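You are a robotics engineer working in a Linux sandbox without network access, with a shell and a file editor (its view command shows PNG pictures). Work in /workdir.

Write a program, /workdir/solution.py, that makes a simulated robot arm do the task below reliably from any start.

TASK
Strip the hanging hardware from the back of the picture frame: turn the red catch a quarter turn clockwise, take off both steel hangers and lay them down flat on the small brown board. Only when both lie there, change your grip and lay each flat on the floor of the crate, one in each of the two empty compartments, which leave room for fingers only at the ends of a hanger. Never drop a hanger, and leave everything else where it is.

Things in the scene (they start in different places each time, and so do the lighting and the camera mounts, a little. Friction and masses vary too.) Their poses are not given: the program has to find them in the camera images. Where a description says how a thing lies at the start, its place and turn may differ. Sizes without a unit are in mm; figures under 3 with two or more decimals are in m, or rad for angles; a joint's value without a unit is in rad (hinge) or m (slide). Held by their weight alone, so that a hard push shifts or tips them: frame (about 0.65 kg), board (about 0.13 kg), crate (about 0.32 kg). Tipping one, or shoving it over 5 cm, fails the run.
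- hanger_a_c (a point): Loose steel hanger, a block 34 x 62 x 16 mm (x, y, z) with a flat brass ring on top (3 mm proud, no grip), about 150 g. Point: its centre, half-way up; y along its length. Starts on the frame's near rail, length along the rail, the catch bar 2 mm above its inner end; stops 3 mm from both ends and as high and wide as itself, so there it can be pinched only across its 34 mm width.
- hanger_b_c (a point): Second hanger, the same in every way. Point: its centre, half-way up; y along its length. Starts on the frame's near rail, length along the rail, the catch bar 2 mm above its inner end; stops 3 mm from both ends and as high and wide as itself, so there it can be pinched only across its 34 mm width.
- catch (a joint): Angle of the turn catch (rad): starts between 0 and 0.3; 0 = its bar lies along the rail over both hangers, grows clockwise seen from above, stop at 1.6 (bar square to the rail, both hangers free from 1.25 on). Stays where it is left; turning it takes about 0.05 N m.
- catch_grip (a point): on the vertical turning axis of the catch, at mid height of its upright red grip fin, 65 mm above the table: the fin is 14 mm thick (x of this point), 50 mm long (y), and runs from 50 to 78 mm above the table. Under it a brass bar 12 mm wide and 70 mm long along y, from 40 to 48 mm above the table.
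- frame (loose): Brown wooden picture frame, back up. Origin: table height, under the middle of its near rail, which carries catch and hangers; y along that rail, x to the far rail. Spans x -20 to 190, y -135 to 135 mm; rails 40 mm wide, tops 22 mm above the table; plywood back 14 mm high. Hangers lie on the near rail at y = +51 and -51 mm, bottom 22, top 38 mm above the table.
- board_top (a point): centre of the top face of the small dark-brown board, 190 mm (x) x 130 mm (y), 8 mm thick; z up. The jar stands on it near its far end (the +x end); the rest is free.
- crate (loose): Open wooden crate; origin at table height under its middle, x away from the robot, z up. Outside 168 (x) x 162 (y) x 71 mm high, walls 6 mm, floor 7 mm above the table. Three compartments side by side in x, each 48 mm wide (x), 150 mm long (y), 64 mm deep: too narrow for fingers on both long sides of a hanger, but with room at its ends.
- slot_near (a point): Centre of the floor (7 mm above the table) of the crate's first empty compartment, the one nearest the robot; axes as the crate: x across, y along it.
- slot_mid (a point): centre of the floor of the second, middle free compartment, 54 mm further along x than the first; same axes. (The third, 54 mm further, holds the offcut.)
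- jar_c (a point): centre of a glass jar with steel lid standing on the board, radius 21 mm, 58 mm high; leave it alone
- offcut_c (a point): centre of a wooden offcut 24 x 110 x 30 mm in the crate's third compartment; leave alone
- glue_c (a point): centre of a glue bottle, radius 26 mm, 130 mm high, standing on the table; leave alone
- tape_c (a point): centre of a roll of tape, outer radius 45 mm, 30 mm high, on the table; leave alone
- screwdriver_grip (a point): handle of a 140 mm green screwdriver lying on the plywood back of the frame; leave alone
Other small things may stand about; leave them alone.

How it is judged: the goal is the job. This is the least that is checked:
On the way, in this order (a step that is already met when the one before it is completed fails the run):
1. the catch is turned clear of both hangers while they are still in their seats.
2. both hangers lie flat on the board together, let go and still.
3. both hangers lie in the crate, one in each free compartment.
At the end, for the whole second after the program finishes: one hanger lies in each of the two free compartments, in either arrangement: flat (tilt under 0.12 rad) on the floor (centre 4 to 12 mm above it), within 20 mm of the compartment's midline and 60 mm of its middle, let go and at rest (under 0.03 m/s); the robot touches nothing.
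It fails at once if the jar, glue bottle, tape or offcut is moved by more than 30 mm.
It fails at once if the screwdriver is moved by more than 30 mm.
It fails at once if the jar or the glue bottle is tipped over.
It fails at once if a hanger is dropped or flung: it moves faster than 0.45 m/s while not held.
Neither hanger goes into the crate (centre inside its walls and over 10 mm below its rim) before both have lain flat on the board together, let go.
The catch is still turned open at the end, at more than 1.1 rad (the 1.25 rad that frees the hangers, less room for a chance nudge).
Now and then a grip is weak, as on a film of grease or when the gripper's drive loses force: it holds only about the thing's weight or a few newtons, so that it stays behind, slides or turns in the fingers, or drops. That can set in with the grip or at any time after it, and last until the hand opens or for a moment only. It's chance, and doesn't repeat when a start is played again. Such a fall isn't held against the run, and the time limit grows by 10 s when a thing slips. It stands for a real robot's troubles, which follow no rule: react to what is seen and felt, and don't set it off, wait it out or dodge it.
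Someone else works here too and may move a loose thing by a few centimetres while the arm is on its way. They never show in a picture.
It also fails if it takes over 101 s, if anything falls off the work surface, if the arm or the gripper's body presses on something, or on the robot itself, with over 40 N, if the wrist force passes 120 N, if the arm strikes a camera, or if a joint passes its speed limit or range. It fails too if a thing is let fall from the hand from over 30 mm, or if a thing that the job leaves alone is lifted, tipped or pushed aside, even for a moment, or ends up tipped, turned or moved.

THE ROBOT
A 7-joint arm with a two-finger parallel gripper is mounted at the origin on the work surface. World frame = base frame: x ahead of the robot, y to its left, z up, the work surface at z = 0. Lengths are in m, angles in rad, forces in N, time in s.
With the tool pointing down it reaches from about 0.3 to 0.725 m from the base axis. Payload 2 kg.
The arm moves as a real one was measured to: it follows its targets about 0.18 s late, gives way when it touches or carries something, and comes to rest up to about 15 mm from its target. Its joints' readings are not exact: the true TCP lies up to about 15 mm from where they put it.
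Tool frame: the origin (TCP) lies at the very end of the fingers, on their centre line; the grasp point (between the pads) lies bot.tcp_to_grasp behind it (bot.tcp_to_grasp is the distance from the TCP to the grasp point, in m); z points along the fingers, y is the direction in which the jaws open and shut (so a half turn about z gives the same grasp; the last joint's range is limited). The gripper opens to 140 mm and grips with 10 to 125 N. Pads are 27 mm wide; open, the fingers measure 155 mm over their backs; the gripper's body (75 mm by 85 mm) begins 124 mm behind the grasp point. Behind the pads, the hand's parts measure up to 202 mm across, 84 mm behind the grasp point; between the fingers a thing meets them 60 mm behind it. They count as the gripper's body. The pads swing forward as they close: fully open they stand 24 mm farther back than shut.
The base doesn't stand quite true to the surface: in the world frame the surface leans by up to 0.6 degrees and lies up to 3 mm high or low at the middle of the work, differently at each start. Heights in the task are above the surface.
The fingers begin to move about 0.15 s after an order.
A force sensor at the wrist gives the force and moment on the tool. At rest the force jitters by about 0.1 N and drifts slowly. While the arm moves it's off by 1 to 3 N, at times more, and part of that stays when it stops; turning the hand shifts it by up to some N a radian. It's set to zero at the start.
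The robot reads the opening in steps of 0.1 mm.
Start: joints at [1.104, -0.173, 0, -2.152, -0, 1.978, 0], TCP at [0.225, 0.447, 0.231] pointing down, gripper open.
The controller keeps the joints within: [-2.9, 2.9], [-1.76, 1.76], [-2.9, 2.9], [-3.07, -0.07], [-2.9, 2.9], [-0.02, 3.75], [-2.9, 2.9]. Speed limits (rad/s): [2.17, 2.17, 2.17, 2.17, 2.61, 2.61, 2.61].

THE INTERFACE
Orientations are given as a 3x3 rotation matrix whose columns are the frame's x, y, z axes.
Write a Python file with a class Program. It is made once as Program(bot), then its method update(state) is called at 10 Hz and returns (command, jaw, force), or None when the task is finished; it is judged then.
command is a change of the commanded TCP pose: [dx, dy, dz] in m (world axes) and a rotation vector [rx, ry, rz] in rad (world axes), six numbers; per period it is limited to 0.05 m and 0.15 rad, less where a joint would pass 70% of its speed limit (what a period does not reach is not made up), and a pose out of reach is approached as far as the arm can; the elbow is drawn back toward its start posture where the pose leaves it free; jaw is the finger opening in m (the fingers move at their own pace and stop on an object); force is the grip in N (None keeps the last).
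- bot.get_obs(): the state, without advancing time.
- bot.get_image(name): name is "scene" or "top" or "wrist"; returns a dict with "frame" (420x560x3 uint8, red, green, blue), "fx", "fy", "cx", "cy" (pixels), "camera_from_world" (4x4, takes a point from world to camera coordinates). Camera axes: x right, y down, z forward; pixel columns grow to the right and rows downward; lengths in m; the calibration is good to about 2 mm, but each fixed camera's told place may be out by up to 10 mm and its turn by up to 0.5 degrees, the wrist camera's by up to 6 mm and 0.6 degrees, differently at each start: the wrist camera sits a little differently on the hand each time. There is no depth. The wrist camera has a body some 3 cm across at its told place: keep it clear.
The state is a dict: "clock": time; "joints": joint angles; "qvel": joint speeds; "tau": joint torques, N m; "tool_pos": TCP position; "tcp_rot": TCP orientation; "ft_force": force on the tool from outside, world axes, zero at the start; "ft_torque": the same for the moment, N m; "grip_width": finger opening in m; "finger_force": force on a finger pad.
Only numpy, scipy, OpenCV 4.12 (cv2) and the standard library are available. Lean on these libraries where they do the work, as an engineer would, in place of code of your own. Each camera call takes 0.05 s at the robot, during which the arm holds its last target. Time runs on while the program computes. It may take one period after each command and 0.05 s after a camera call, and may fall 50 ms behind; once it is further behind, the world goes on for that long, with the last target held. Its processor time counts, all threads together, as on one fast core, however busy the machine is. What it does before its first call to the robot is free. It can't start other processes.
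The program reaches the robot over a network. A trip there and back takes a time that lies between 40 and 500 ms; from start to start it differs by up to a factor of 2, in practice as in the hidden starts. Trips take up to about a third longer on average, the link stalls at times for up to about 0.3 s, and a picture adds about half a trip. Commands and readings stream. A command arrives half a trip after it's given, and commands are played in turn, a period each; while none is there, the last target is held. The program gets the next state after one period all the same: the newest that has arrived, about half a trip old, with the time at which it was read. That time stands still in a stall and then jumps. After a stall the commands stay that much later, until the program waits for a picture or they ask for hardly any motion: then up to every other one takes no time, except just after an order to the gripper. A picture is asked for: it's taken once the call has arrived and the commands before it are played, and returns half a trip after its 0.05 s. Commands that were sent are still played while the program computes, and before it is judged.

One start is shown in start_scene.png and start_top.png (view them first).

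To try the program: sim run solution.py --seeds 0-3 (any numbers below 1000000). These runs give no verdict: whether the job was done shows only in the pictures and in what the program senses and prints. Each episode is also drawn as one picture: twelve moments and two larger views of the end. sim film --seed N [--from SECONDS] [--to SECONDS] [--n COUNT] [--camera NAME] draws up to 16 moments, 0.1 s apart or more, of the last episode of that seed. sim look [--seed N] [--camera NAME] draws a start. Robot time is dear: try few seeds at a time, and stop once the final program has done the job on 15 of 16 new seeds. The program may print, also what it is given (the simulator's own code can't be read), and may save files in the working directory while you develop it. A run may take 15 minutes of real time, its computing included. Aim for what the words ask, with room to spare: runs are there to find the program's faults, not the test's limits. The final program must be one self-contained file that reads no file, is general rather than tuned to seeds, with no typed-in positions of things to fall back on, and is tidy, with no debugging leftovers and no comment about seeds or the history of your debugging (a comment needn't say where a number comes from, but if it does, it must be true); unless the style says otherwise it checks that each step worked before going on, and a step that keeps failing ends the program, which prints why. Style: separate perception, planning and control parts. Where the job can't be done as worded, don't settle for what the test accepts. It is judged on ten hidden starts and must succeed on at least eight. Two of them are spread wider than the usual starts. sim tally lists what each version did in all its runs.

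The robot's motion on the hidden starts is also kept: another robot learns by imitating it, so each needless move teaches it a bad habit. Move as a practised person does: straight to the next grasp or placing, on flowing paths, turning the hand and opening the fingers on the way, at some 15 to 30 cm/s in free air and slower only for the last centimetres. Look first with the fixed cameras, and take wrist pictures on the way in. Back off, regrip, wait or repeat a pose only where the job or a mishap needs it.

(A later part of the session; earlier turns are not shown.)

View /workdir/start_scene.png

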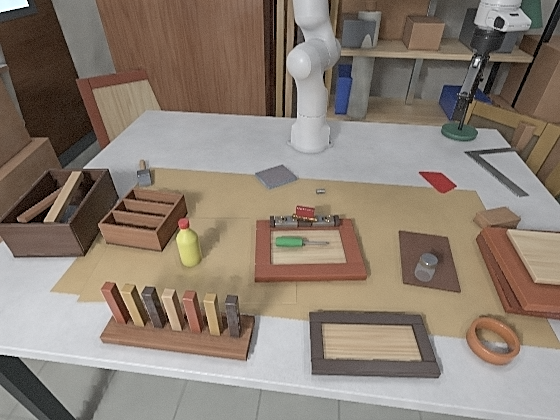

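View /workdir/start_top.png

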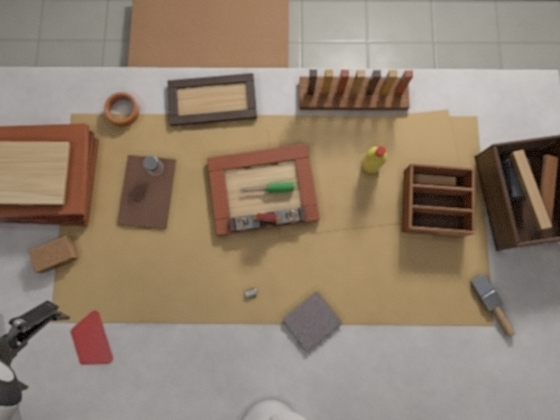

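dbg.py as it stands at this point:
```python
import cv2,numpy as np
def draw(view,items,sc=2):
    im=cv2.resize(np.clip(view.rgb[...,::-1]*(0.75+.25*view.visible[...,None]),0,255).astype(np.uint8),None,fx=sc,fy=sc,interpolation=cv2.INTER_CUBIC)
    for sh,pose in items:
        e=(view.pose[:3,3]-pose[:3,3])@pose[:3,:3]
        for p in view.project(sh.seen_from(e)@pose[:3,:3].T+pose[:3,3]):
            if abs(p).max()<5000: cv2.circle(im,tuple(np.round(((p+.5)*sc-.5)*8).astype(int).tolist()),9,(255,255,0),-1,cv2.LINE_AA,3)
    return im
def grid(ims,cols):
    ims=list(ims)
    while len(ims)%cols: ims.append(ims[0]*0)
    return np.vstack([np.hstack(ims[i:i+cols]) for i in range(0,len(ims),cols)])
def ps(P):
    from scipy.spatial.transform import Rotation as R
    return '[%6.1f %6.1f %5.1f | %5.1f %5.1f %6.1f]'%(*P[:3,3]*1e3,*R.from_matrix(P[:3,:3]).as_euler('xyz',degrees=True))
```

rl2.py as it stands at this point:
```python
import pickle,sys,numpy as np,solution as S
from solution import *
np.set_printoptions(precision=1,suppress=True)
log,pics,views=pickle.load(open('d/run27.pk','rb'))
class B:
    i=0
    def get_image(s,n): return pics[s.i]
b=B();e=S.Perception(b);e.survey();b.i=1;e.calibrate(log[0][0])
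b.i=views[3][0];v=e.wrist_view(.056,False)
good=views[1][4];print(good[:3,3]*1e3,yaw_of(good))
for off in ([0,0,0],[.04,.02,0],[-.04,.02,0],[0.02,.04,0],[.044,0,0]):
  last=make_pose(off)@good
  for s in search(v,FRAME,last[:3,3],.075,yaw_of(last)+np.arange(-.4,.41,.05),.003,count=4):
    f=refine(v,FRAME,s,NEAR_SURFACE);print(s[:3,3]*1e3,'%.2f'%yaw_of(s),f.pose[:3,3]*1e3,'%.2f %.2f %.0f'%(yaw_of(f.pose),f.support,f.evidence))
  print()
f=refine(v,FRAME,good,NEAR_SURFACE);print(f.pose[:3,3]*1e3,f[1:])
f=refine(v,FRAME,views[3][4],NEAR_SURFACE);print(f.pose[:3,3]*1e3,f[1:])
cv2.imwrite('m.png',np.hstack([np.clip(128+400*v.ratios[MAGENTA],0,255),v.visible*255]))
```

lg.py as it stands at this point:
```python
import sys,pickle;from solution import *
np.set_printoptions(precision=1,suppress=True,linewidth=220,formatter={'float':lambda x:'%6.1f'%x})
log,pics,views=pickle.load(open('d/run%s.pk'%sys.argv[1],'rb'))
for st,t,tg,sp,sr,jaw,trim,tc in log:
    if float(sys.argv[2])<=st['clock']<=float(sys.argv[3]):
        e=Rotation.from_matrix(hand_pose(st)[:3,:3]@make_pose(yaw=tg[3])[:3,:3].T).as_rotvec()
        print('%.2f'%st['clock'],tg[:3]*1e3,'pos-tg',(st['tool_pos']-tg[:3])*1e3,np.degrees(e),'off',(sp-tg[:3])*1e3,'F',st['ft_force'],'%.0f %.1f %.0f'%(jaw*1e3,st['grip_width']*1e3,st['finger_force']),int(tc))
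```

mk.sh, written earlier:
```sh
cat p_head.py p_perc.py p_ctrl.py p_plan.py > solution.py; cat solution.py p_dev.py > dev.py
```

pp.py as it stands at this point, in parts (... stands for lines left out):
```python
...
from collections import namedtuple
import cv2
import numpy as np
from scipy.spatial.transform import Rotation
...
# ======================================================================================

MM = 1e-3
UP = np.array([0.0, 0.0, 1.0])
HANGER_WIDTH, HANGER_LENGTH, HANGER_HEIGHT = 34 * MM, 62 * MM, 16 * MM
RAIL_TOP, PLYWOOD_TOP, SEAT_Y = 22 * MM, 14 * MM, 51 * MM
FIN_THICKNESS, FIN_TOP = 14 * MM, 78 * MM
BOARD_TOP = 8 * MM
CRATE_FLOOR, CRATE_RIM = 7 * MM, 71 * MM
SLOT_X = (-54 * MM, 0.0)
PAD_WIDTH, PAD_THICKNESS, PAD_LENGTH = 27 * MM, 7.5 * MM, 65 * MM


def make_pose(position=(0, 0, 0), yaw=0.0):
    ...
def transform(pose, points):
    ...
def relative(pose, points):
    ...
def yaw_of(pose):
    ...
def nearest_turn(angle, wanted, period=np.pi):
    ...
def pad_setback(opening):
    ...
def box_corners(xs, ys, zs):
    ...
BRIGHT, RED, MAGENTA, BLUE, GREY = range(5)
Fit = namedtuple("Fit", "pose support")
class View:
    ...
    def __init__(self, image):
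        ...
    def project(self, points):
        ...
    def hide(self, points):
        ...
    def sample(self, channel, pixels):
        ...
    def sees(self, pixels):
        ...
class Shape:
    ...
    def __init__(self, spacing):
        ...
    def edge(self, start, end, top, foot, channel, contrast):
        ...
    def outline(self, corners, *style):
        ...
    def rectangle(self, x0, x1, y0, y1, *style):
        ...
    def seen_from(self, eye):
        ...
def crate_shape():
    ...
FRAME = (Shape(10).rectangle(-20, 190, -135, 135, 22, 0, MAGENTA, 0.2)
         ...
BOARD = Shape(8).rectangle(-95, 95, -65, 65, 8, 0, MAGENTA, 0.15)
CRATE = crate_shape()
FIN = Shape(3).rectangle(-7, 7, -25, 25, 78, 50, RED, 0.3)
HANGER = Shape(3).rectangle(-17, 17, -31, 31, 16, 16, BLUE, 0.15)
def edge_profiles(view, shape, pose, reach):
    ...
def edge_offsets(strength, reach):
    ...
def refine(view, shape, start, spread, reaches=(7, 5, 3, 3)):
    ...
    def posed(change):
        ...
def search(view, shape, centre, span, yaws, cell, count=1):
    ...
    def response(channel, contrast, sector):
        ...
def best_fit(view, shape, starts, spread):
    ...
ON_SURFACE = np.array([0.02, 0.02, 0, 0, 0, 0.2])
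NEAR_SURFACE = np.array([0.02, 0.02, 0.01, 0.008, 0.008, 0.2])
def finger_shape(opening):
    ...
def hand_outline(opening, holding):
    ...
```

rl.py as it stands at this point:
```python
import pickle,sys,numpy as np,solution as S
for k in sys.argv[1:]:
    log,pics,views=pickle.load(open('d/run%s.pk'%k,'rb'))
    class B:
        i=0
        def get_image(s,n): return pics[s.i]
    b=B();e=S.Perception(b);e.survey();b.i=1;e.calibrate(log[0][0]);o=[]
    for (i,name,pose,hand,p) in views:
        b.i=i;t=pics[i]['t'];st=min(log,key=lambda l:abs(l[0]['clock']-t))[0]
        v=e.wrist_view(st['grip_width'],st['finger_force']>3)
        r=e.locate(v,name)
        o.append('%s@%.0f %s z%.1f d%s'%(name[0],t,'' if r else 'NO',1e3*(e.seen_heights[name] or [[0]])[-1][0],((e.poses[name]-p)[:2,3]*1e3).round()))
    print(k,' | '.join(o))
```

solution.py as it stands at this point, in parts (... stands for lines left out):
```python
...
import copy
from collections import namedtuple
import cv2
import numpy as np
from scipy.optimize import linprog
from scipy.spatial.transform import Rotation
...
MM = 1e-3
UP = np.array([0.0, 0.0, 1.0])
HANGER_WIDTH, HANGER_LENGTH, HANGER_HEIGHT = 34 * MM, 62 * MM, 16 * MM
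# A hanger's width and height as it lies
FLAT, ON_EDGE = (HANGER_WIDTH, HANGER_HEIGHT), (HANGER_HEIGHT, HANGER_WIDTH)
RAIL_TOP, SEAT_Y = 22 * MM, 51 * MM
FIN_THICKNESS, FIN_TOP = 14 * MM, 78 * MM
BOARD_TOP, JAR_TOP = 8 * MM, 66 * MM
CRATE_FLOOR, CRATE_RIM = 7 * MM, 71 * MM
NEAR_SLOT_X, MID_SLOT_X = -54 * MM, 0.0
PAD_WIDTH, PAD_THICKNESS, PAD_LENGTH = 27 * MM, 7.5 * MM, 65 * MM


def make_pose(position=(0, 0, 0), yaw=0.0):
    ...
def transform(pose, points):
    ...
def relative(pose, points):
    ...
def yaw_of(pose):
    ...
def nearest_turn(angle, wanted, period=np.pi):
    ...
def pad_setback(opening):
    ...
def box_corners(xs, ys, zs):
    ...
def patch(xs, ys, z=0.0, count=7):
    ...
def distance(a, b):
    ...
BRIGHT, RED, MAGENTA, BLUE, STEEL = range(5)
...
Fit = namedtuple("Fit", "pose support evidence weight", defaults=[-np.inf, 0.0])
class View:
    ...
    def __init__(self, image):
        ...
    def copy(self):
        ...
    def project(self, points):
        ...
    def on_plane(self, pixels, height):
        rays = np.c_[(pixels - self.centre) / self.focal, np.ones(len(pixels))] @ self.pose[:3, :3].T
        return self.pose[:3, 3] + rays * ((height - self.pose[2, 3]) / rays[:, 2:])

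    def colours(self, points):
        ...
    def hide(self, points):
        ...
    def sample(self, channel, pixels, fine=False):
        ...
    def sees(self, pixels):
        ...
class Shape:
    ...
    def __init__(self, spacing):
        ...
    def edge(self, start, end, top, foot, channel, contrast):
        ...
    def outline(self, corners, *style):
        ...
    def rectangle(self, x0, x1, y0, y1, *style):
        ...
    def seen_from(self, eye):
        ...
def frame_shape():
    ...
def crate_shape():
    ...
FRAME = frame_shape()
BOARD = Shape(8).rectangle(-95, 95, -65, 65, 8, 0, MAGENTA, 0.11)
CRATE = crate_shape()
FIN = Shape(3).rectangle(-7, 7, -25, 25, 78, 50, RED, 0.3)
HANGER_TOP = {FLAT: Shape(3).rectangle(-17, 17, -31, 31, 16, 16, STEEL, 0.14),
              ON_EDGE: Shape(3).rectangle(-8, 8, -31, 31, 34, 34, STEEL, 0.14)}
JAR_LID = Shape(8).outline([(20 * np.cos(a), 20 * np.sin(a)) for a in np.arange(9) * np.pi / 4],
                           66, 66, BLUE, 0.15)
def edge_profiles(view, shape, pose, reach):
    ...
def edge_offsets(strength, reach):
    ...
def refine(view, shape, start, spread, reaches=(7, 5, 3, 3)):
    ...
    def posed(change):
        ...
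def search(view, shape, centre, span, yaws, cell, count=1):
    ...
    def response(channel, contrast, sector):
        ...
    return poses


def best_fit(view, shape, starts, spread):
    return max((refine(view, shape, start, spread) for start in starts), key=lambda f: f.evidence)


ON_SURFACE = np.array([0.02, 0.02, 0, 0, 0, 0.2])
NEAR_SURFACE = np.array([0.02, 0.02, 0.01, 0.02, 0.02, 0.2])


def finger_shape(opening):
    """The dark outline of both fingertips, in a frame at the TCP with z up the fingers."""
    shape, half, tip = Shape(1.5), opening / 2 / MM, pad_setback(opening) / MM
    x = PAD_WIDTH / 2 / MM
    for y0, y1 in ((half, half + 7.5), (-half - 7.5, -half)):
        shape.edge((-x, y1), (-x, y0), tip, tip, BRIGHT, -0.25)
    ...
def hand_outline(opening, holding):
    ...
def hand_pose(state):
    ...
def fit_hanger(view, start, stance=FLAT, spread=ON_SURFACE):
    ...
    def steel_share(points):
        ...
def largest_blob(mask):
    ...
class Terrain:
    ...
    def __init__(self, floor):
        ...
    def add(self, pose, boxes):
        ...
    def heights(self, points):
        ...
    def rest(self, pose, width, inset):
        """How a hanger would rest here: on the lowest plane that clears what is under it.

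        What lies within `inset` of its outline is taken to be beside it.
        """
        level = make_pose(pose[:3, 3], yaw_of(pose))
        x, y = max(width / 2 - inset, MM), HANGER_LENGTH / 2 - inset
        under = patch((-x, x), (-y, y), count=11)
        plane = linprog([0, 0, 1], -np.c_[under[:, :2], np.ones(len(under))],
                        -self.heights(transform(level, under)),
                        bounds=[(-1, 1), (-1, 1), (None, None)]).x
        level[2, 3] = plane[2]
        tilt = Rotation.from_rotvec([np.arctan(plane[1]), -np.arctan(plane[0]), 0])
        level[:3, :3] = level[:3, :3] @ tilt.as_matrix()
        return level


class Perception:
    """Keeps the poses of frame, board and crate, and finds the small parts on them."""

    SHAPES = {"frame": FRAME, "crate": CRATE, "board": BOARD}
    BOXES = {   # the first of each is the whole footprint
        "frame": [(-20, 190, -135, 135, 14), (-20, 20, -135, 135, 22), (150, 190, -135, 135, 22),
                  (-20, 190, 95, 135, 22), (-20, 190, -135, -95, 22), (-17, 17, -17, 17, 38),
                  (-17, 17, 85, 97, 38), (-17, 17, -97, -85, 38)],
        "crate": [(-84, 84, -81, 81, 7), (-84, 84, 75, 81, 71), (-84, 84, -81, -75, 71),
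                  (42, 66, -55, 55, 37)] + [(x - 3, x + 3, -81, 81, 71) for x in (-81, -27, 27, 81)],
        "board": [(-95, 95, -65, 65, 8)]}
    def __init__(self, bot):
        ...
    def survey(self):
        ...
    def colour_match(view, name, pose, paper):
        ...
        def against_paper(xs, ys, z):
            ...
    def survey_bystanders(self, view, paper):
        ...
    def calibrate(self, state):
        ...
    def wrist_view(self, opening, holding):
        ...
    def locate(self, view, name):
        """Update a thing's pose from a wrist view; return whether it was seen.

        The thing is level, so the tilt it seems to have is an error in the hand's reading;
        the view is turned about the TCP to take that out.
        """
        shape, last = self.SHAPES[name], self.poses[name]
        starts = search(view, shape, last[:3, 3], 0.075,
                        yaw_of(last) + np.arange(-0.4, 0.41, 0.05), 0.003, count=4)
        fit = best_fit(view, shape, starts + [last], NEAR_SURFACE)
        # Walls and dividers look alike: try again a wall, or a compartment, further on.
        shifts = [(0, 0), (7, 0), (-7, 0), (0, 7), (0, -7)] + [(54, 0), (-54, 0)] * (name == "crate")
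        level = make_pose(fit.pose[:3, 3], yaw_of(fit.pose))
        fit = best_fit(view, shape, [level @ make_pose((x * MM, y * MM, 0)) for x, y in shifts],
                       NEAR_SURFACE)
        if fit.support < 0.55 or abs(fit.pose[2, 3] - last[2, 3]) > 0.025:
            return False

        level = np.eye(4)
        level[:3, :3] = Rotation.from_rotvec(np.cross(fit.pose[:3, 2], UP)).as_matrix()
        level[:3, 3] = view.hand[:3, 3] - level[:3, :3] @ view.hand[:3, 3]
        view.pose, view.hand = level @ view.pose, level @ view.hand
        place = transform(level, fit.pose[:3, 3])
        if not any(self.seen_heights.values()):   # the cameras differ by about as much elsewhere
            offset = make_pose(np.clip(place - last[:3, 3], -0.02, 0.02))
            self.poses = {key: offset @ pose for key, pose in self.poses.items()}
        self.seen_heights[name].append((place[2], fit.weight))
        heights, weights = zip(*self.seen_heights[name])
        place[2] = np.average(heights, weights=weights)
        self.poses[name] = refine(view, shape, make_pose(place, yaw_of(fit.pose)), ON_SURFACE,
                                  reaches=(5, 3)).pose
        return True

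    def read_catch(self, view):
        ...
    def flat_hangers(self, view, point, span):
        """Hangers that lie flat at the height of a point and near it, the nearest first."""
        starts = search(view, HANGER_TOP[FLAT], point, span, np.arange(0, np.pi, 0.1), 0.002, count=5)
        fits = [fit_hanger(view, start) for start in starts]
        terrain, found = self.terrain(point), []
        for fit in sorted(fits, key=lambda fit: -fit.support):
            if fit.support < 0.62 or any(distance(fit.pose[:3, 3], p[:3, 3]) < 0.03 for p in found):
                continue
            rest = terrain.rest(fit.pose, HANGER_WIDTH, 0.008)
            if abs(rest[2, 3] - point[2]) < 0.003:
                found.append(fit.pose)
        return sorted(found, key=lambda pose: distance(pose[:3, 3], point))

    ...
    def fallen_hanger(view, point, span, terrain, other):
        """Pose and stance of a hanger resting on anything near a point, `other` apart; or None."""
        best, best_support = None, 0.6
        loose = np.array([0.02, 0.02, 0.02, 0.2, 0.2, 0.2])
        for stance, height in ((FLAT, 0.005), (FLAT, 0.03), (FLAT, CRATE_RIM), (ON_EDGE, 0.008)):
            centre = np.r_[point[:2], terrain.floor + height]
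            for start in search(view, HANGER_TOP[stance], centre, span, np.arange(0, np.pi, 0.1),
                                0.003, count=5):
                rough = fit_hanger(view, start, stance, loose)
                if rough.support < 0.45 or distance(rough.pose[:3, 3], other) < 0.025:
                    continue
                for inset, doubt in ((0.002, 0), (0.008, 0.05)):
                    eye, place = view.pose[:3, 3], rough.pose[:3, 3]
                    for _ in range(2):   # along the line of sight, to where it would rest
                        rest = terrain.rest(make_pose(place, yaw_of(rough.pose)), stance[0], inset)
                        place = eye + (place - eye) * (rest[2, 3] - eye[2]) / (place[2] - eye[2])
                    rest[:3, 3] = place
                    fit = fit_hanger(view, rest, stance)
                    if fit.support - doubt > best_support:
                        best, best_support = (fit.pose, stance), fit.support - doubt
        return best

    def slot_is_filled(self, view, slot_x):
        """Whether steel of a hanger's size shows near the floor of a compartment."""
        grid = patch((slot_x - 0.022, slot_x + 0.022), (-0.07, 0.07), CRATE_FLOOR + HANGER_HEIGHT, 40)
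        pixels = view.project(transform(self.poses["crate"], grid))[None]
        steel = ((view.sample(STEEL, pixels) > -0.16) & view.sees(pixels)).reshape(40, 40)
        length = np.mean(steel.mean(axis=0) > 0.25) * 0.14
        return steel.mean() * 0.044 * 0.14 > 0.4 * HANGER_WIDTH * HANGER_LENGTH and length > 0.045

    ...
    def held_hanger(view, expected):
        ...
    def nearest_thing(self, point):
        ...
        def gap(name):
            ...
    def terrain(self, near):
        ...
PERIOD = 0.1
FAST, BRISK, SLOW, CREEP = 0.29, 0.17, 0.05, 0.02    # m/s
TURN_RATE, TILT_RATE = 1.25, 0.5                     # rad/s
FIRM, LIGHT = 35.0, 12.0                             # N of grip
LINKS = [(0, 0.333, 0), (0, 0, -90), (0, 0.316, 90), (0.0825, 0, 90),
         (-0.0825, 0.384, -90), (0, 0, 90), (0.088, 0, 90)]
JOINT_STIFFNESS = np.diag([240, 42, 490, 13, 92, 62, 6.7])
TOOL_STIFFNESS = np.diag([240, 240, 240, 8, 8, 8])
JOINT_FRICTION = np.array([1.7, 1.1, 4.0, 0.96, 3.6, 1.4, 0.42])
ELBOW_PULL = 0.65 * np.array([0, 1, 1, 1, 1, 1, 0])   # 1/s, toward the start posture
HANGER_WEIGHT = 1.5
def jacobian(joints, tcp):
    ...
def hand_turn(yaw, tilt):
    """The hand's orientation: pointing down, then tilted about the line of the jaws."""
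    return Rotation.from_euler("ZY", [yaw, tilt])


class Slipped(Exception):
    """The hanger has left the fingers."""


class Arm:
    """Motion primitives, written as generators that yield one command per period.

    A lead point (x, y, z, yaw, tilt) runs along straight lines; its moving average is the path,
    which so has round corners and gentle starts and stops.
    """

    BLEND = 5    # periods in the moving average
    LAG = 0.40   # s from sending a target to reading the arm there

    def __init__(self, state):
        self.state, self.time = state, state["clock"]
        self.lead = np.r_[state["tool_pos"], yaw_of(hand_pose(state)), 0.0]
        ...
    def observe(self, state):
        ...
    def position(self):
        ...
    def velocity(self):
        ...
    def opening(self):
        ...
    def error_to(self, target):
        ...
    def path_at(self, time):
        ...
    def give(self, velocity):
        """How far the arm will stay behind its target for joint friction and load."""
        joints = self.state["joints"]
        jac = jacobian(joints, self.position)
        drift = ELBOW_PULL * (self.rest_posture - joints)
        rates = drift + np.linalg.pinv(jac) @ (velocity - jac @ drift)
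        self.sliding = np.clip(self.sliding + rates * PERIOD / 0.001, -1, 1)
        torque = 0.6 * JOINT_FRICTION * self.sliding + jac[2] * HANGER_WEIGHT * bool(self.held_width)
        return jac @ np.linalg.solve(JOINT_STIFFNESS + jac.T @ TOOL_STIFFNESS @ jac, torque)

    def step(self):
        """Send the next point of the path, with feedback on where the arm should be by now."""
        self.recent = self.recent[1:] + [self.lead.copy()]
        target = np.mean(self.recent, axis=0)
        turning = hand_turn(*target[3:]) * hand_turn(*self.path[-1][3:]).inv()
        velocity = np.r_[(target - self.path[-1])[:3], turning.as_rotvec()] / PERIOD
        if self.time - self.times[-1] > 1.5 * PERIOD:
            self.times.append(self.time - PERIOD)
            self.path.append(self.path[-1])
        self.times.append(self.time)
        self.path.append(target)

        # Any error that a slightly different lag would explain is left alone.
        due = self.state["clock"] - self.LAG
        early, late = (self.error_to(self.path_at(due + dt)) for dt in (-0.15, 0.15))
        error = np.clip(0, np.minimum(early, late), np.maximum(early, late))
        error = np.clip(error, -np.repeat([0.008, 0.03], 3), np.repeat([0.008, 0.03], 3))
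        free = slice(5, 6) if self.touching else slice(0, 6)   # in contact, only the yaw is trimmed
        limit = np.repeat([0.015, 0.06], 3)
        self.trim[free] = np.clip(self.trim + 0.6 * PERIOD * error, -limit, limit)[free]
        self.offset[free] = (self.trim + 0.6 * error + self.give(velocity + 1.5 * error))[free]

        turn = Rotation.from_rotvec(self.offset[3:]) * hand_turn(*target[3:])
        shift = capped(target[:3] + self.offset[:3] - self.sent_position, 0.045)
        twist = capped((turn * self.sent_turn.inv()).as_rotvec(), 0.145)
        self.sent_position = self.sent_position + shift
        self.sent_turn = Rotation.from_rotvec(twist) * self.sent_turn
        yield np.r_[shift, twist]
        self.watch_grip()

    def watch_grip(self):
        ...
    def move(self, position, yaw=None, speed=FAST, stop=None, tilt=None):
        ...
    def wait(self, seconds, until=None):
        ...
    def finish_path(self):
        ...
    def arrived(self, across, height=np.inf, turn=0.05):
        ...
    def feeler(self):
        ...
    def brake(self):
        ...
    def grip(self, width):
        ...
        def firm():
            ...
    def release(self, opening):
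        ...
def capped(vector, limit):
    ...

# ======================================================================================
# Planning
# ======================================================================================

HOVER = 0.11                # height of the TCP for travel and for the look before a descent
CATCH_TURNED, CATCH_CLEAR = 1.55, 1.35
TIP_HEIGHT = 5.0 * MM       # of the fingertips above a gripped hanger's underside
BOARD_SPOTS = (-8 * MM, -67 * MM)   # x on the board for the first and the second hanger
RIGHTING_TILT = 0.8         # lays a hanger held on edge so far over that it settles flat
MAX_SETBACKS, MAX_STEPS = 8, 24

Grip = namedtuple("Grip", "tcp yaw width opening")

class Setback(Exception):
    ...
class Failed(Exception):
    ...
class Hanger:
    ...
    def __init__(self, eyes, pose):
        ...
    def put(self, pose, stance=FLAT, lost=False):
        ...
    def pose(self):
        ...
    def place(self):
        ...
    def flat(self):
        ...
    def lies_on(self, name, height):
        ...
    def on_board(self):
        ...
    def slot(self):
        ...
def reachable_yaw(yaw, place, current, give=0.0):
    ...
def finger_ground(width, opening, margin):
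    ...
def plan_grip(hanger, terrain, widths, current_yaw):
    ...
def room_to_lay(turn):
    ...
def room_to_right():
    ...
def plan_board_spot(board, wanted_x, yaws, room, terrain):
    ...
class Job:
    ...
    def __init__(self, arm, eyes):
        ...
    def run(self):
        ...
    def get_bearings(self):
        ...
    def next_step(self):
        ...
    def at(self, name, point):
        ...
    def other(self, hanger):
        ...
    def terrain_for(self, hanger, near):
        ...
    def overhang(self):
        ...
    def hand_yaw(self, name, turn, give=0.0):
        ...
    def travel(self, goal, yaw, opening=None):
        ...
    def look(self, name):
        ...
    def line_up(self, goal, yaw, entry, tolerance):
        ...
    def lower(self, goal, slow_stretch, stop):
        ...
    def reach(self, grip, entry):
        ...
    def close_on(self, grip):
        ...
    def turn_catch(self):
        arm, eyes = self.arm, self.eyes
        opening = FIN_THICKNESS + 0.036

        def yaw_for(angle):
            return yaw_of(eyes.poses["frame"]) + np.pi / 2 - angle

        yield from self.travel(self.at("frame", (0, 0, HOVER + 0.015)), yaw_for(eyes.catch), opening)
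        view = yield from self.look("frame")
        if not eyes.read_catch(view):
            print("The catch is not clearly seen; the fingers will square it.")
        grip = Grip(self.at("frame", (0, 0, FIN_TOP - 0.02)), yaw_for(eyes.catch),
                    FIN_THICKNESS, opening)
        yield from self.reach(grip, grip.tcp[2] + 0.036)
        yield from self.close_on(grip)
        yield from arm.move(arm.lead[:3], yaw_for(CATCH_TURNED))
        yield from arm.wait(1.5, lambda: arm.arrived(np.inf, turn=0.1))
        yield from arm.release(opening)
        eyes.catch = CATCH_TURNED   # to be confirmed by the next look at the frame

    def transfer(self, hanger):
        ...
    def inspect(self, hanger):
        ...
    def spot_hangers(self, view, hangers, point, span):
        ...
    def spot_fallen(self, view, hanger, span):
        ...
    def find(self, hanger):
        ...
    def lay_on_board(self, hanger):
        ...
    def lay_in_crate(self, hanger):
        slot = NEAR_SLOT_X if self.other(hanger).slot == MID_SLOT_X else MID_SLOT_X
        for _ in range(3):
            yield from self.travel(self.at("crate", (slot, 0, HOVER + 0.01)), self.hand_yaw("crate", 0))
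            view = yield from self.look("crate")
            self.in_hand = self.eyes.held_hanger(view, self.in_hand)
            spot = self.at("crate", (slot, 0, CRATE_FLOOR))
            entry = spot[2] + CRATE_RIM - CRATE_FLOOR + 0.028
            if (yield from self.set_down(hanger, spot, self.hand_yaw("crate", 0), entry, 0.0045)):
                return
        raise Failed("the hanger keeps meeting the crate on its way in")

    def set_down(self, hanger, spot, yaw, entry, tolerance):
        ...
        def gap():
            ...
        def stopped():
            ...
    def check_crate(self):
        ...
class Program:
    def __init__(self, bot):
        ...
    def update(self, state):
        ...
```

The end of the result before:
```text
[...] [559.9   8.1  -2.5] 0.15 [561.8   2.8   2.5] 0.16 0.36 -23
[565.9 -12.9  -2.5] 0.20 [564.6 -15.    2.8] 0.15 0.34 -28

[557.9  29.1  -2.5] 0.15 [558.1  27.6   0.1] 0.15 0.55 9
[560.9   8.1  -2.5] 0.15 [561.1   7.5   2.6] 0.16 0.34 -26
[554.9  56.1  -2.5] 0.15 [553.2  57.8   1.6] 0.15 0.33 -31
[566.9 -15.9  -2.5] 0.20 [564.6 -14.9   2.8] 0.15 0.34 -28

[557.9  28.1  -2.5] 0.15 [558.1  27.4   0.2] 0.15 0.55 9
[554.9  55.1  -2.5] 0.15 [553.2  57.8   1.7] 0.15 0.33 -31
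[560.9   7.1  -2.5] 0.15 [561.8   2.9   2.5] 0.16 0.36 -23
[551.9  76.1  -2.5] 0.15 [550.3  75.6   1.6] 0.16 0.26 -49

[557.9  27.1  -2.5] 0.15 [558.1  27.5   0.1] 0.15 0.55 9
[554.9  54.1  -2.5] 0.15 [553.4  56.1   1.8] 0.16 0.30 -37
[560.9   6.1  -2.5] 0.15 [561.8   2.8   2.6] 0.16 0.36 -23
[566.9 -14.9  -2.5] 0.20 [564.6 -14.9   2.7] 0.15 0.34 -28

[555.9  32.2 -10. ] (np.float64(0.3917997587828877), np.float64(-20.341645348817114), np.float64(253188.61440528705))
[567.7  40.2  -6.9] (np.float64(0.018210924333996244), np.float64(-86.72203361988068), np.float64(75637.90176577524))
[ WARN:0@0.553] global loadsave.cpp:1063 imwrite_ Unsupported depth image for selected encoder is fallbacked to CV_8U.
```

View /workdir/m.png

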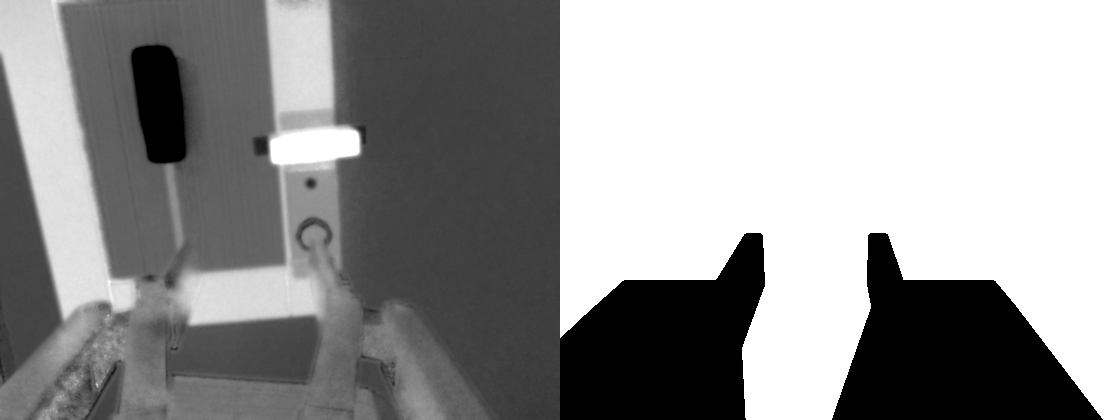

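```bash
cd /workdir && cat > rl2.py <<'E'
import pickle,sys,numpy as np,solution as S
from solution import *
from dbg import *
np.set_printoptions(precision=1,suppress=True)
log,pics,views=pickle.load(open('d/run27.pk','rb'))
class B:
    i=0
    def get_image(s,n): return pics[s.i]
b=B();e=S.Perception(b);e.survey();b.i=1;e.calibrate(log[0][0])
b.i=views[3][0];v=e.wrist_view(.056,False)
print(v.hand*1e3)
last=views[1][4];ims=[]
def pr(f):print(f.pose[:3,3]*1e3,np.degrees(f.pose[:2,2]),'%.2f %.2f %.0f'%(yaw_of(f.pose),f.support,f.evidence))
f=best_fit(v,FRAME,search(v,FRAME,last[:3,3],.075,yaw_of(last)+np.arange(-.4,.41,.05),.003,count=4),NEAR_SURFACE);pr(f)
ims.append(draw(v,[(FRAME,f.pose)],1.5))
level=make_pose(f.pose[:3,3],yaw_of(f.pose))
for x,y in [(0, 0), (7, 0), (-7, 0), (0, 7), (0, -7)]:
    g=refine(v,FRAME,level@make_pose((x*MM,y*MM,0)),NEAR_SURFACE);pr(g)
    if g.evidence>f.evidence:f=g
for k in range(3):
    f=refine(v,FRAME,f.pose,NEAR_SURFACE);pr(f)
ims.append(draw(v,[(FRAME,f.pose)],1.5))
cv2.imwrite('m.png',grid(ims,2))
E
python3 rl2.py; python3 lg.py 27 20.3 22.5; cat p_inj.py
```

View /workdir/m.png

```text
[[ -70.3 -997.5   -1.6  583.9]
 [ 997.5  -70.3    0.1   86.5]
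 [  -0.2   -1.6 1000.   105.7]
 [   0.     0.     0.  1000. ]]
[558.1  27.6   0.1] [-1.1  1.2] 0.15 0.55 9
[558.1  27.5   0.1] [-1.   1.1] 0.15 0.55 9
[567.9  36.6 -16. ] [0.4 0.1] 0.16 0.61 20
[552.7  28.5  -3.6] [-0.5  1. ] 0.16 0.23 -46
[557.1  33.1   2.5] [-0.1  0.9] 0.16 0.35 -25
[559.2  19.8   2.4] [-0.2  0.9] 0.16 0.34 -25
[568.5  37.3 -17.4] [ 0.4 -0.1] 0.17 0.61 21
[568.9  37.7 -18.2] [ 0.4 -0.1] 0.17 0.62 22
[568.6  37.3 -17.5] [ 0.4 -0.1] 0.17 0.61 20
20.31 [ 581.8  -37.2  115.3] pos-tg [  -6.6 -105.7    4.8] [   0.2    0.0   -1.6] off [  -5.2    0.3    0.2] F [   0.7    0.5   -1.0] 56 56.0 0 0
20.31 [ 584.3   -8.0  113.5] pos-tg [  -9.1 -134.9    6.6] [   0.2    0.0   -2.2] off [  -5.2    0.3    0.2] F [   0.7    0.5   -1.0] 56 56.0 0 0
20.31 [ 586.5   18.0  111.9] pos-tg [ -11.3 -161.0    8.2] [   0.2    0.0   -2.7] off [  -5.2    0.3    0.2] F [   0.7    0.5   -1.0] 56 56.0 0 0
20.60 [ 588.4   40.9  110.5] pos-tg [  -9.7 -105.0    6.7] [   0.1    0.2   -1.5] off [  -5.3   -0.2    0.4] F [   0.8    2.4    0.4] 56 56.0 0 0
20.71 [ 590.1   60.5  109.3] pos-tg [ -11.3 -114.1    6.8] [   0.1    0.2   -1.6] off [  -4.0   -0.2   -1.6] F [   0.5   -1.0    0.1] 56 56.0 0 0
20.81 [ 591.3   74.3  108.4] pos-tg [ -12.0 -117.2    6.9] [   0.1    0.2   -1.6] off [  -1.6   -0.2   -4.2] F [  -0.4   -2.1   -0.2] 56 56.0 0 0
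20.91 [ 591.9   82.3  108.0] pos-tg [ -11.6 -103.8    7.2] [   0.1    0.2   -1.2] off [   4.0   -1.0   -3.2] F [   0.9   -1.7   -1.5] 56 56.0 0 0
21.01 [ 592.4   87.6  107.6] pos-tg [ -11.2  -80.8    7.7] [  -0.0    0.1   -0.6] off [   6.1   -3.6   -4.4] F [  -0.2    0.9   -1.7] 56 56.0 0 0
21.11 [ 592.6   90.2  107.5] pos-tg [ -11.3  -55.4    7.7] [  -0.1   -0.1   -0.0] off [   7.7   -2.4   -5.4] F [   0.9    1.8   -0.6] 56 56.0 0 0
21.20 [ 589.8   89.6  106.4] pos-tg [  -9.2  -33.5    7.2] [  -0.1   -0.2   -0.0] off [   0.5    1.5   -2.1] F [  -0.6    1.8   -0.1] 56 56.0 0 0
21.69 [ 584.0   88.3  104.2] pos-tg [   6.1    0.6   -1.1] [   0.2   -0.1   -0.9] off [  -4.5    1.8    2.3] F [   0.2    0.2   -0.1] 56 56.0 0 0
21.79 [ 575.4   86.3  100.9] pos-tg [  15.8    2.2    1.6] [   0.2   -0.1   -2.0] off [  -5.5    2.1    2.9] F [   0.7    0.3   -0.0] 56 56.0 0 0
21.89 [ 566.8   84.3   97.7] pos-tg [  24.5    4.1    4.9] [   0.2   -0.1   -3.0] off [  -5.6    1.8    2.4] F [  -0.0   -0.1   -0.3] 56 56.0 0 0
21.99 [ 558.3   82.3   94.4] pos-tg [  32.0    6.1    8.1] [   0.2   -0.1   -3.8] off [  -5.0    1.4    0.8] F [   1.2    0.2   -0.1] 56 56.0 0 0
22.09 [ 552.5   81.0   92.2] pos-tg [  32.6    6.9    9.6] [   0.0    0.1   -3.8] off [  -4.7    1.4    0.8] F [   1.0   -0.1    0.1] 56 56.0 0 0
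22.19 [ 549.7   80.4   91.1] pos-tg [  28.0    6.3    8.7] [  -0.1    0.2   -3.1] off [  -4.7    1.4    0.8] F [   0.2    0.6    0.6] 56 56.0 0 0
22.29 [ 549.7   80.4   91.1] pos-tg [  19.7    4.4    5.3] [  -0.2    0.2   -2.2] off [  -4.7    1.4    0.8] F [  -0.6   -0.1   -0.3] 56 56.0 0 0
22.39 [ 549.7   80.4   91.1] pos-tg [  11.9    2.2    1.5] [  -0.2    0.2   -1.4] off [  -4.7    1.3    0.8] F [  -0.2    0.6    0.4] 56 56.0 0 0
22.49 [ 549.7   80.4   87.7] pos-tg [   5.9    0.3    2.1] [  -0.1    0.2   -0.9] off [  -2.1    2.0   -3.0] F [  -0.5    0.0   -0.2] 56 56.0 0 0
import random
_rnd=random.Random(int.from_bytes(os.urandom(4),'little'))
def _shift(job,name):
    if distance(job.arm.lead,job.eyes.poses[name][:3,3])<.2 or _rnd.random()<.3:return
    a=_rnd.uniform(0,6.3);d=_rnd.uniform(.025,.045);y=_rnd.uniform(-.15,.15)
    job.eyes.poses[name]=job.eyes.poses[name]@make_pose((d*np.cos(a),d*np.sin(a),0),y);print('SHIFT',name,round(d*np.cos(a)*1e3),round(d*np.sin(a)*1e3),round(y,2))
def _wrap(m,f):
    o=getattr(Job,m)
    def w(s,*a): _shift(s,f(*a));return (yield from o(s,*a))
    setattr(Job,m,w)
_wrap('turn_catch',lambda:'frame');_wrap('transfer',lambda h:h.base);_wrap('lay_on_board',lambda h:'board');_wrap('lay_in_crate',lambda h:'crate')
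```

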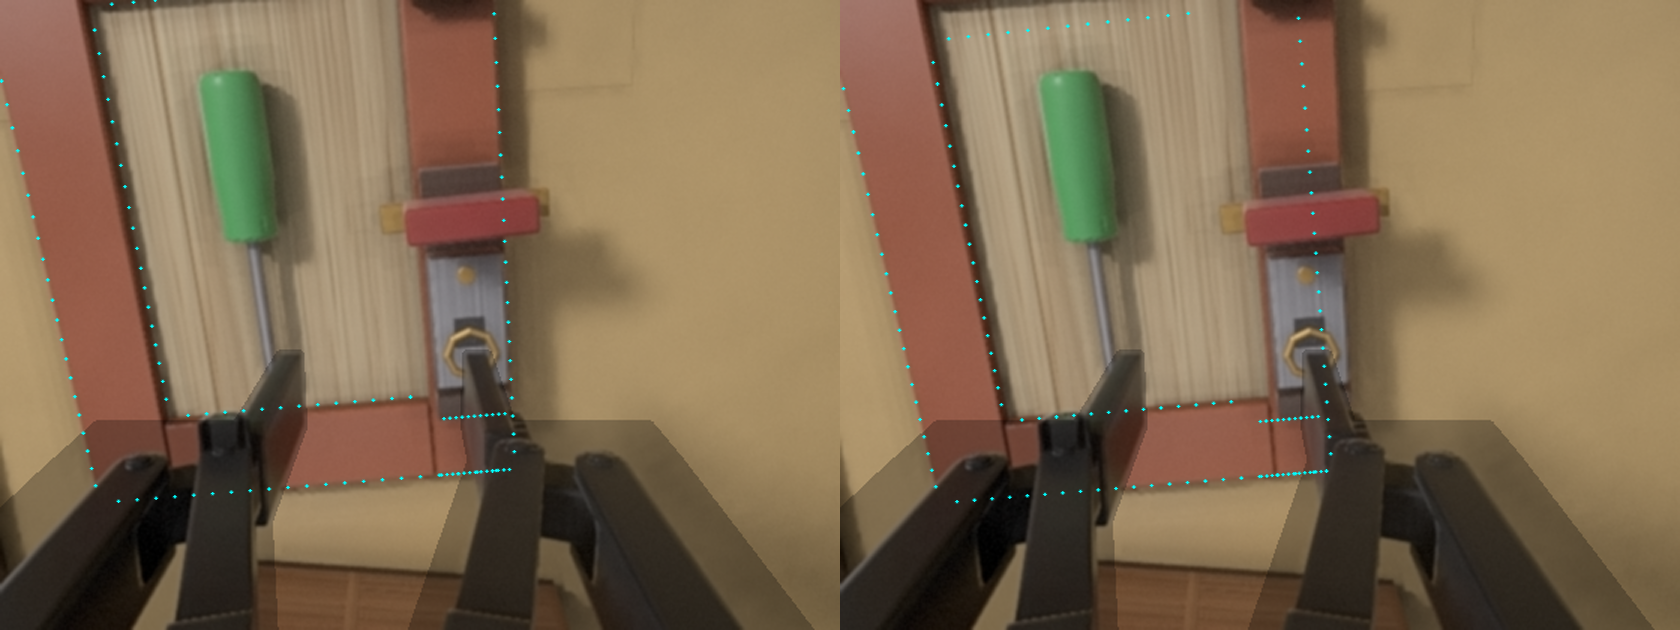

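```bash
cd /workdir && python3 - <<'E'
import re
def sub(f,pairs):
    s=open(f).read()
    for a,b in pairs:
        assert s.count(a)==1,(f,a,s.count(a))
        s=s.replace(a,b)
    open(f,'w').write(s)
sub('p_head.py',[("BOARD_TOP, JAR_TOP = 8 * MM, 66 * MM","BOARD_TOP = 8 * MM")])
sub('p_perc.py',[
('''        shape, last = self.SHAPES[name], self.poses[name]
        starts = search(view, shape, last[:3, 3], 0.075,
                        yaw_of(last) + np.arange(-0.4, 0.41, 0.05), 0.003, count=4)
        fit = best_fit(view, shape, starts + [last], NEAR_SURFACE)
        # Walls and dividers look alike: try again a wall, or a compartment, further on.
        shifts = [(0, 0), (7, 0), (-7, 0), (0, 7), (0, -7)] + [(54, 0), (-54, 0)] * (name == "crate")
        level = make_pose(fit.pose[:3, 3], yaw_of(fit.pose))
        fit = best_fit(view, shape, [level @ make_pose((x * MM, y * MM, 0)) for x, y in shifts],
                       NEAR_SURFACE)
        if fit.support < 0.55 or abs(fit.pose[2, 3] - last[2, 3]) > 0.025:
            return False
''','''        shape, last = self.SHAPES[name], self.poses[name]
        leeway = 0.012 if self.seen_heights[name] else 0.025

        def on_table(fit):
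            return abs(fit.pose[2, 3] - last[2, 3]) < leeway

        def best_of(starts):
            fits = [refine(view, shape, start, NEAR_SURFACE) for start in starts]
            return max(fits, key=lambda fit: (on_table(fit), fit.evidence))

        yaws = yaw_of(last) + np.arange(-0.4, 0.41, 0.05)
        fit = best_of(search(view, shape, last[:3, 3], 0.075, yaws, 0.003, count=4) + [last])
        # Walls and dividers look alike: try again a wall, or a compartment, further on.
        shifts = [(0, 0), (7, 0), (-7, 0), (0, 7), (0, -7)]
        if name == "crate":
            shifts += [(54, 0), (-54, 0)]
        level = make_pose(fit.pose[:3, 3], yaw_of(fit.pose))
        fit = best_of([level @ make_pose((x * MM, y * MM, 0)) for x, y in shifts])
        if fit.support < 0.55 or not on_table(fit):
            return False
'''),
('''        rays = np.c_[(pixels - self.centre) / self.focal, np.ones(len(pixels))] @ self.pose[:3, :3].T
''','''        rays = np.c_[(pixels - self.centre) / self.focal, np.ones(len(pixels))]
        rays = rays @ self.pose[:3, :3].T
'''),
('''                  (42, 66, -55, 55, 37)] + [(x - 3, x + 3, -81, 81, 71) for x in (-81, -27, 27, 81)],
''','''                  (-84, -78, -81, 81, 71), (-30, -24, -81, 81, 71), (24, 30, -81, 81, 71),
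                  (78, 84, -81, 81, 71), (42, 66, -55, 55, 37)],
'''),
('''        starts = search(view, HANGER_TOP[FLAT], point, span, np.arange(0, np.pi, 0.1), 0.002, count=5)
''','''        starts = search(view, HANGER_TOP[FLAT], point, span, ANY_YAW, 0.002, count=5)
'''),
('''            for start in search(view, HANGER_TOP[stance], centre, span, np.arange(0, np.pi, 0.1),
                                0.003, count=5):
''','''            for start in search(view, HANGER_TOP[stance], centre, span, ANY_YAW, 0.003, count=5):
'''),
('''        grid = patch((slot_x - 0.022, slot_x + 0.022), (-0.07, 0.07), CRATE_FLOOR + HANGER_HEIGHT, 40)
''','''        top = CRATE_FLOOR + HANGER_HEIGHT
        grid = patch((slot_x - 0.022, slot_x + 0.022), (-0.07, 0.07), top, 40)
'''),
('''ON_SURFACE = np.array([0.02, 0.02, 0, 0, 0, 0.2])
''','''# Priors for `refine`: lying on a known surface, and seen from a hand whose reading is a little off.
ON_SURFACE = np.array([0.02, 0.02, 0, 0, 0, 0.2])
'''),
('''NEAR_SURFACE = np.array([0.02, 0.02, 0.01, 0.02, 0.02, 0.2])
''','''NEAR_SURFACE = np.array([0.02, 0.02, 0.01, 0.02, 0.02, 0.2])
ANY_YAW = np.arange(0, np.pi, 0.1)
'''),
])
sub('p_ctrl.py',[
('''N of grip


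# The''','''N of grip

# The'''),
('''    LAG = 0.40   # s from sending a target to reading the arm there
''','''    LAG = 0.40   # s from sending a target to reading the arm there
    GAIN, TRIM_RATE = 0.6, 0.6               # proportional, and integral per s
    MAX_ERROR = np.repeat([0.008, 0.03], 3)  # in place and turn, as far as it is fed back
    MAX_TRIM = np.repeat([0.015, 0.06], 3)
'''),
('''        error = np.clip(error, -np.repeat([0.008, 0.03], 3), np.repeat([0.008, 0.03], 3))
        free = slice(5, 6) if self.touching else slice(0, 6)   # in contact, only the yaw is trimmed
        limit = np.repeat([0.015, 0.06], 3)
        self.trim[free] = np.clip(self.trim + 0.6 * PERIOD * error, -limit, limit)[free]
        self.offset[free] = (self.trim + 0.6 * error + self.give(velocity + 1.5 * error))[free]
''','''        error = np.clip(error, -self.MAX_ERROR, self.MAX_ERROR)
        free = slice(5, 6) if self.touching else slice(0, 6)   # in contact, only the yaw is trimmed
        trim = np.clip(self.trim + self.TRIM_RATE * PERIOD * error, -self.MAX_TRIM, self.MAX_TRIM)
        self.trim[free] = trim[free]
        self.offset[free] = (trim + self.GAIN * error + self.give(velocity + 1.5 * error))[free]
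'''),
('''        torque = 0.6 * JOINT_FRICTION * self.sliding + jac[2] * HANGER_WEIGHT * bool(self.held_width)
''','''        load = HANGER_WEIGHT if self.held_width else 0.0
        torque = 0.6 * JOINT_FRICTION * self.sliding + jac[2] * load
'''),
])
sub('p_plan.py',[
("TIP_HEIGHT = 5.0 * MM ","TIP_HEIGHT = 5.7 * MM "),
('''        yield from self.travel(self.at("frame", (0, 0, HOVER + 0.015)), yaw_for(eyes.catch), opening)
''','''        above = self.at("frame", (0, 0, HOVER + 0.015))
        yield from self.travel(above, yaw_for(eyes.catch), opening)
'''),
('''            yield from self.travel(self.at("crate", (slot, 0, HOVER + 0.01)), self.hand_yaw("crate", 0))
''','''            above = self.at("crate", (slot, 0, HOVER + 0.01))
            yield from self.travel(above, self.hand_yaw("crate", 0))
'''),
])
E
sh mk.sh; awk 'length>100{print FILENAME":"FNR": "length}' solution.py; python3 rl.py 19 25 26 27
cat > sp.py <<'E'
import sys,pickle,numpy as np
import matplotlib;matplotlib.use('Agg');import matplotlib.pyplot as P
ks=sys.argv[1:];f,ax=P.subplots(len(ks),1,figsize=(18,3.5*len(ks)),squeeze=False)
for a,k in zip(ax[:,0],ks):
    log,pics,v=pickle.load(open('d/run%s.pk'%k,'rb'))
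    t=np.array([l[0]['clock'] for l in log]);p=np.array([l[0]['tool_pos'] for l in log]);w=np.array([l[0]['grip_width'] for l in log]);q=np.array([l[0]['qvel'][6] for l in log])
    t,i=np.unique(t,return_index=True);p=p[i];a.plot(t[1:],np.linalg.norm(np.diff(p,axis=0),axis=1)/np.diff(t));a.plot(t,p[:,2]);a.plot(t,w[i]);a.plot(t,abs(q[i])/10);[a.axvline(x['t'],c='k',lw=.5) for x in pics];a.grid()
P.tight_layout();P.savefig('m.png',dpi=90)
E
sim run dev.py --seeds 17-18 | grep -v "^ *0.0  "
```

```text
19 f@3  z-5.8 d[-0. -0.] | f@9  z-2.2 d[-0.  0.] | b@13  z-3.9 d[ 0. -0.] | f@17  z-1.9 d[0. 0.] | b@21  z-2.5 d[-0.  0.] | b@26  z-5.1 d[-0. -0.] | f@31  z-11.7 d[-0. -1.] | c@37  z-1.9 d[54.  1.]
25 f@3  z-2.5 d[ 0. -0.] | f@9  z0.9 d[0. 0.] | b@13  z-0.2 d[-0. -0.] | f@18  z-0.3 d[0. 0.] | b@22  z3.6 d[-0. -0.] | b@26  z-1.3 d[ 0. -0.] | c@31  z-3.4 d[-0.  0.] | b@37  z-1.3 d[-0. -0.] | c@43  z-3.3 d[ 0. -0.] | c@47  z-2.5 d[-0.  0.]
26 f@3  z0.6 d[-0. -0.] | f@10  z2.8 d[0. 0.] | b@14  z2.4 d[-0.  0.] | f@20  z0.4 d[0. 0.] | b@25  z1.8 d[ 0. -0.] | b@29  z2.5 d[-0. -0.] | c@34  z1.9 d[0. 0.] | b@40  z3.2 d[ 0. -0.] | c@47  z-1.1 d[-0.  0.] | c@51  z2.2 d[0. 0.]
27 f@3  z-2.3 d[0. 0.] | f@10  z-3.3 d[-0.  0.] | b@15  z1.3 d[-0.  0.] | f@21  z-0.4 d[-10.  -7.] | b@27  z1.8 d[-0. -0.] | b@31  z-0.2 d[-0.  0.] | c@36  z-1.5 d[ 0. -0.] | b@43  z0.4 d[ 0. -0.] | c@49  z-2.0 d[ 0. -0.] | c@53  z-0.5 d[-0. -0.]
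seed 17: ran (52.14 s, 0.14 s of it while the program computed)
  peaks (forces smoothed over 0.04 s; joint_speed as a share of its limit): {'wrist_N': 8.09, 'joint_speed': 0.49}
  printed:
      3.0   locate frame True [472.4   1.9   2.8] -0.046 z 2.8
      5.4   gripped [ 0.5 -0.2 -2.1] 12.3 catch 0.27
      9.6   locate frame True [472.8   1.2   2.3] -0.044 z 1.3
      9.6     hanger frame [-0.5 51.2 22. ] yaw 0.00 tilt 0.00  
     11.7   gripped [ 1.7 -0.5  0.6] 32.0 catch 1.57
     13.8   locate board True [468.1 348.4   3.7] -0.119 z 3.7
     15.7     hanger board [-4.9  1.6  8. ] yaw 0.00 tilt 0.00  
     16.2   set True [3.1 1.2 0.4] inhand [ 0.4  0.  -5.6]
     18.8   locate frame True [470.2  -1.5   1.2] -0.047 z -0.7
     18.8     hanger frame [  0.1 -51.6  22. ] yaw 0.00 tilt 0.00  
     20.9   gripped [ 0.4 -0.7 -0.5] 32.0 catch 1.57
     23.4   locate board True [467.9 350.2   4.1] -0.119 z 5.6
     23.4     hanger board [-1.8  1.6  8. ] yaw 0.01 tilt 0.00  
     25.1     hanger board [-65.4   0.8   8. ] yaw -0.00 tilt 0.00  
     25.5   set True [ 2.5  2.  -0. ] inhand [ 0.7  0.  -4.5]
     27.7   locate board True [466.  350.5   3. ] -0.118 z 2.5
     27.7     hanger board [-1.5  1.9  8. ] yaw 0.00 tilt 0.00  
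     27.7     hanger board [-61.7   4.2   8. ] yaw -0.00 tilt 0.00  
     29.6   gripped [0.7 1.8 0.1] 60.2 catch 1.57
     33.5   locate crate True [ 5.288e+02 -3.509e+02 -2.000e-01] -0.013 z -0.2
     36.1     hanger crate [3.6 1.3 7. ] yaw 0.00 tilt 0.00  
     36.5   set True [ 2.6 -2.4 -2. ] inhand [ 1.6  0.1 -2.4]
     40.1   locate board True [465.9 347.7   2.7] -0.12 z 2.2
     40.1     hanger board [-1.5  2.   8. ] yaw -0.00 tilt 0.00  
     42.3   gripped [ 2.  -0.8  0.7] 60.3 catch 1.57
     46.0   locate crate True [ 5.283e+02 -3.501e+02 -5.000e-01] -0.013 z -1.1
     48.2     hanger crate [-53.8  -1.8   7. ] yaw -0.01 tilt 0.00  
     48.8   set True [ 2.2 -1.3 -2.8] inhand [-1.8 -0.1 -3. ]
     50.3   locate crate True [ 528.4 -351.7   -0.6] -0.014 z -0.8
     50.3 Done: both hangers lie flat in the crate.
     50.3 saved run 28
seed 18: ran (48.53 s, 0.13 s of it while the program computed)
  peaks (forces smoothed over 0.04 s; joint_speed as a share of its limit): {'wrist_N': 8.87, 'joint_speed': 0.47}
  printed:
      3.1   locate frame True [544.5 -31.7   3.6] -0.161 z 3.6
      5.1   gripped [ 1.   0.7 -1.7] 12.3 catch 0.08
      9.2   locate frame True [545.8 -32.3   3.4] -0.159 z 3.1
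      9.2     hanger frame [ 0.9 51.4 22. ] yaw 0.01 tilt 0.00  
     11.1   gripped [ 1.4 -0.9 -0. ] 32.0 catch 1.56
     13.2   locate board True [473.6 277.6   1.4] 0.066 z 1.4
     14.9     hanger board [-4.7  0.8  8. ] yaw 0.00 tilt 0.00  
     15.2   set True [2.4 1.  1.2] inhand [ 0.7  0.  -5. ]
     17.7   locate frame True [542.9 -33.5   2.7] -0.16 z 1.7
     17.7     hanger frame [  0.1 -52.1  22. ] yaw 0.00 tilt 0.00  
     19.5   gripped [ 0.9  0.5 -0.5] 32.2 catch 1.58
     21.9   locate board True [473.3 279.5   1.8] 0.069 z 4.2
     21.9     hanger board [-2.8 -0.9  8. ] yaw -0.00 tilt 0.00  
     23.6     hanger board [-65.3   0.2   8. ] yaw -0.00 tilt 0.00  
     23.9   set True [2.5 1.1 0.2] inhand [-0.6  0.  -4.5]
     26.1   locate board True [471.2 279.    0.8] 0.069 z 0.2
     26.1     hanger board [-2.6  0.4  8. ] yaw 0.01 tilt 0.00  
     26.1     hanger board [-62.    1.8   8. ] yaw 0.00 tilt 0.00  
     27.8   gripped [ 0.3  1.5 -0.4] 60.2 catch 1.58
     31.9   locate crate True [ 511.7 -323.3    2. ] -0.188 z 2.0
     34.4     hanger crate [ 0.9 -0.   7. ] yaw 0.00 tilt 0.00  
     34.6   set True [ 1.3 -0.5 -0.2] inhand [ 0.9  0.2 -1.9]
     37.9   locate board True [471.3 276.    0.5] 0.064 z 0.1
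     37.9     hanger board [-2.3  0.4  8. ] yaw 0.01 tilt 0.00  
     40.0   gripped [ 2.1 -0.6  0.2] 60.2 catch 1.58
     43.3   locate crate True [ 511.4 -322.4    1.4] -0.187 z 0.0
     45.1     hanger crate [-55.1  -1.3   7. ] yaw 0.01 tilt 0.00  
     45.4   set True [ 0.2 -0.9 -2.2] inhand [-0.3 -0.1 -2.5]
     46.9   locate crate True [ 512.2 -324.2    1.6] -0.188 z 1.9
     46.9 Done: both hangers lie flat in the crate.
     46.9 saved run 29
seed 17 drawn, picture: /workdir/pics/film_35_17.png
seed 18 drawn, picture: /workdir/pics/film_35_18.png
2 run
```

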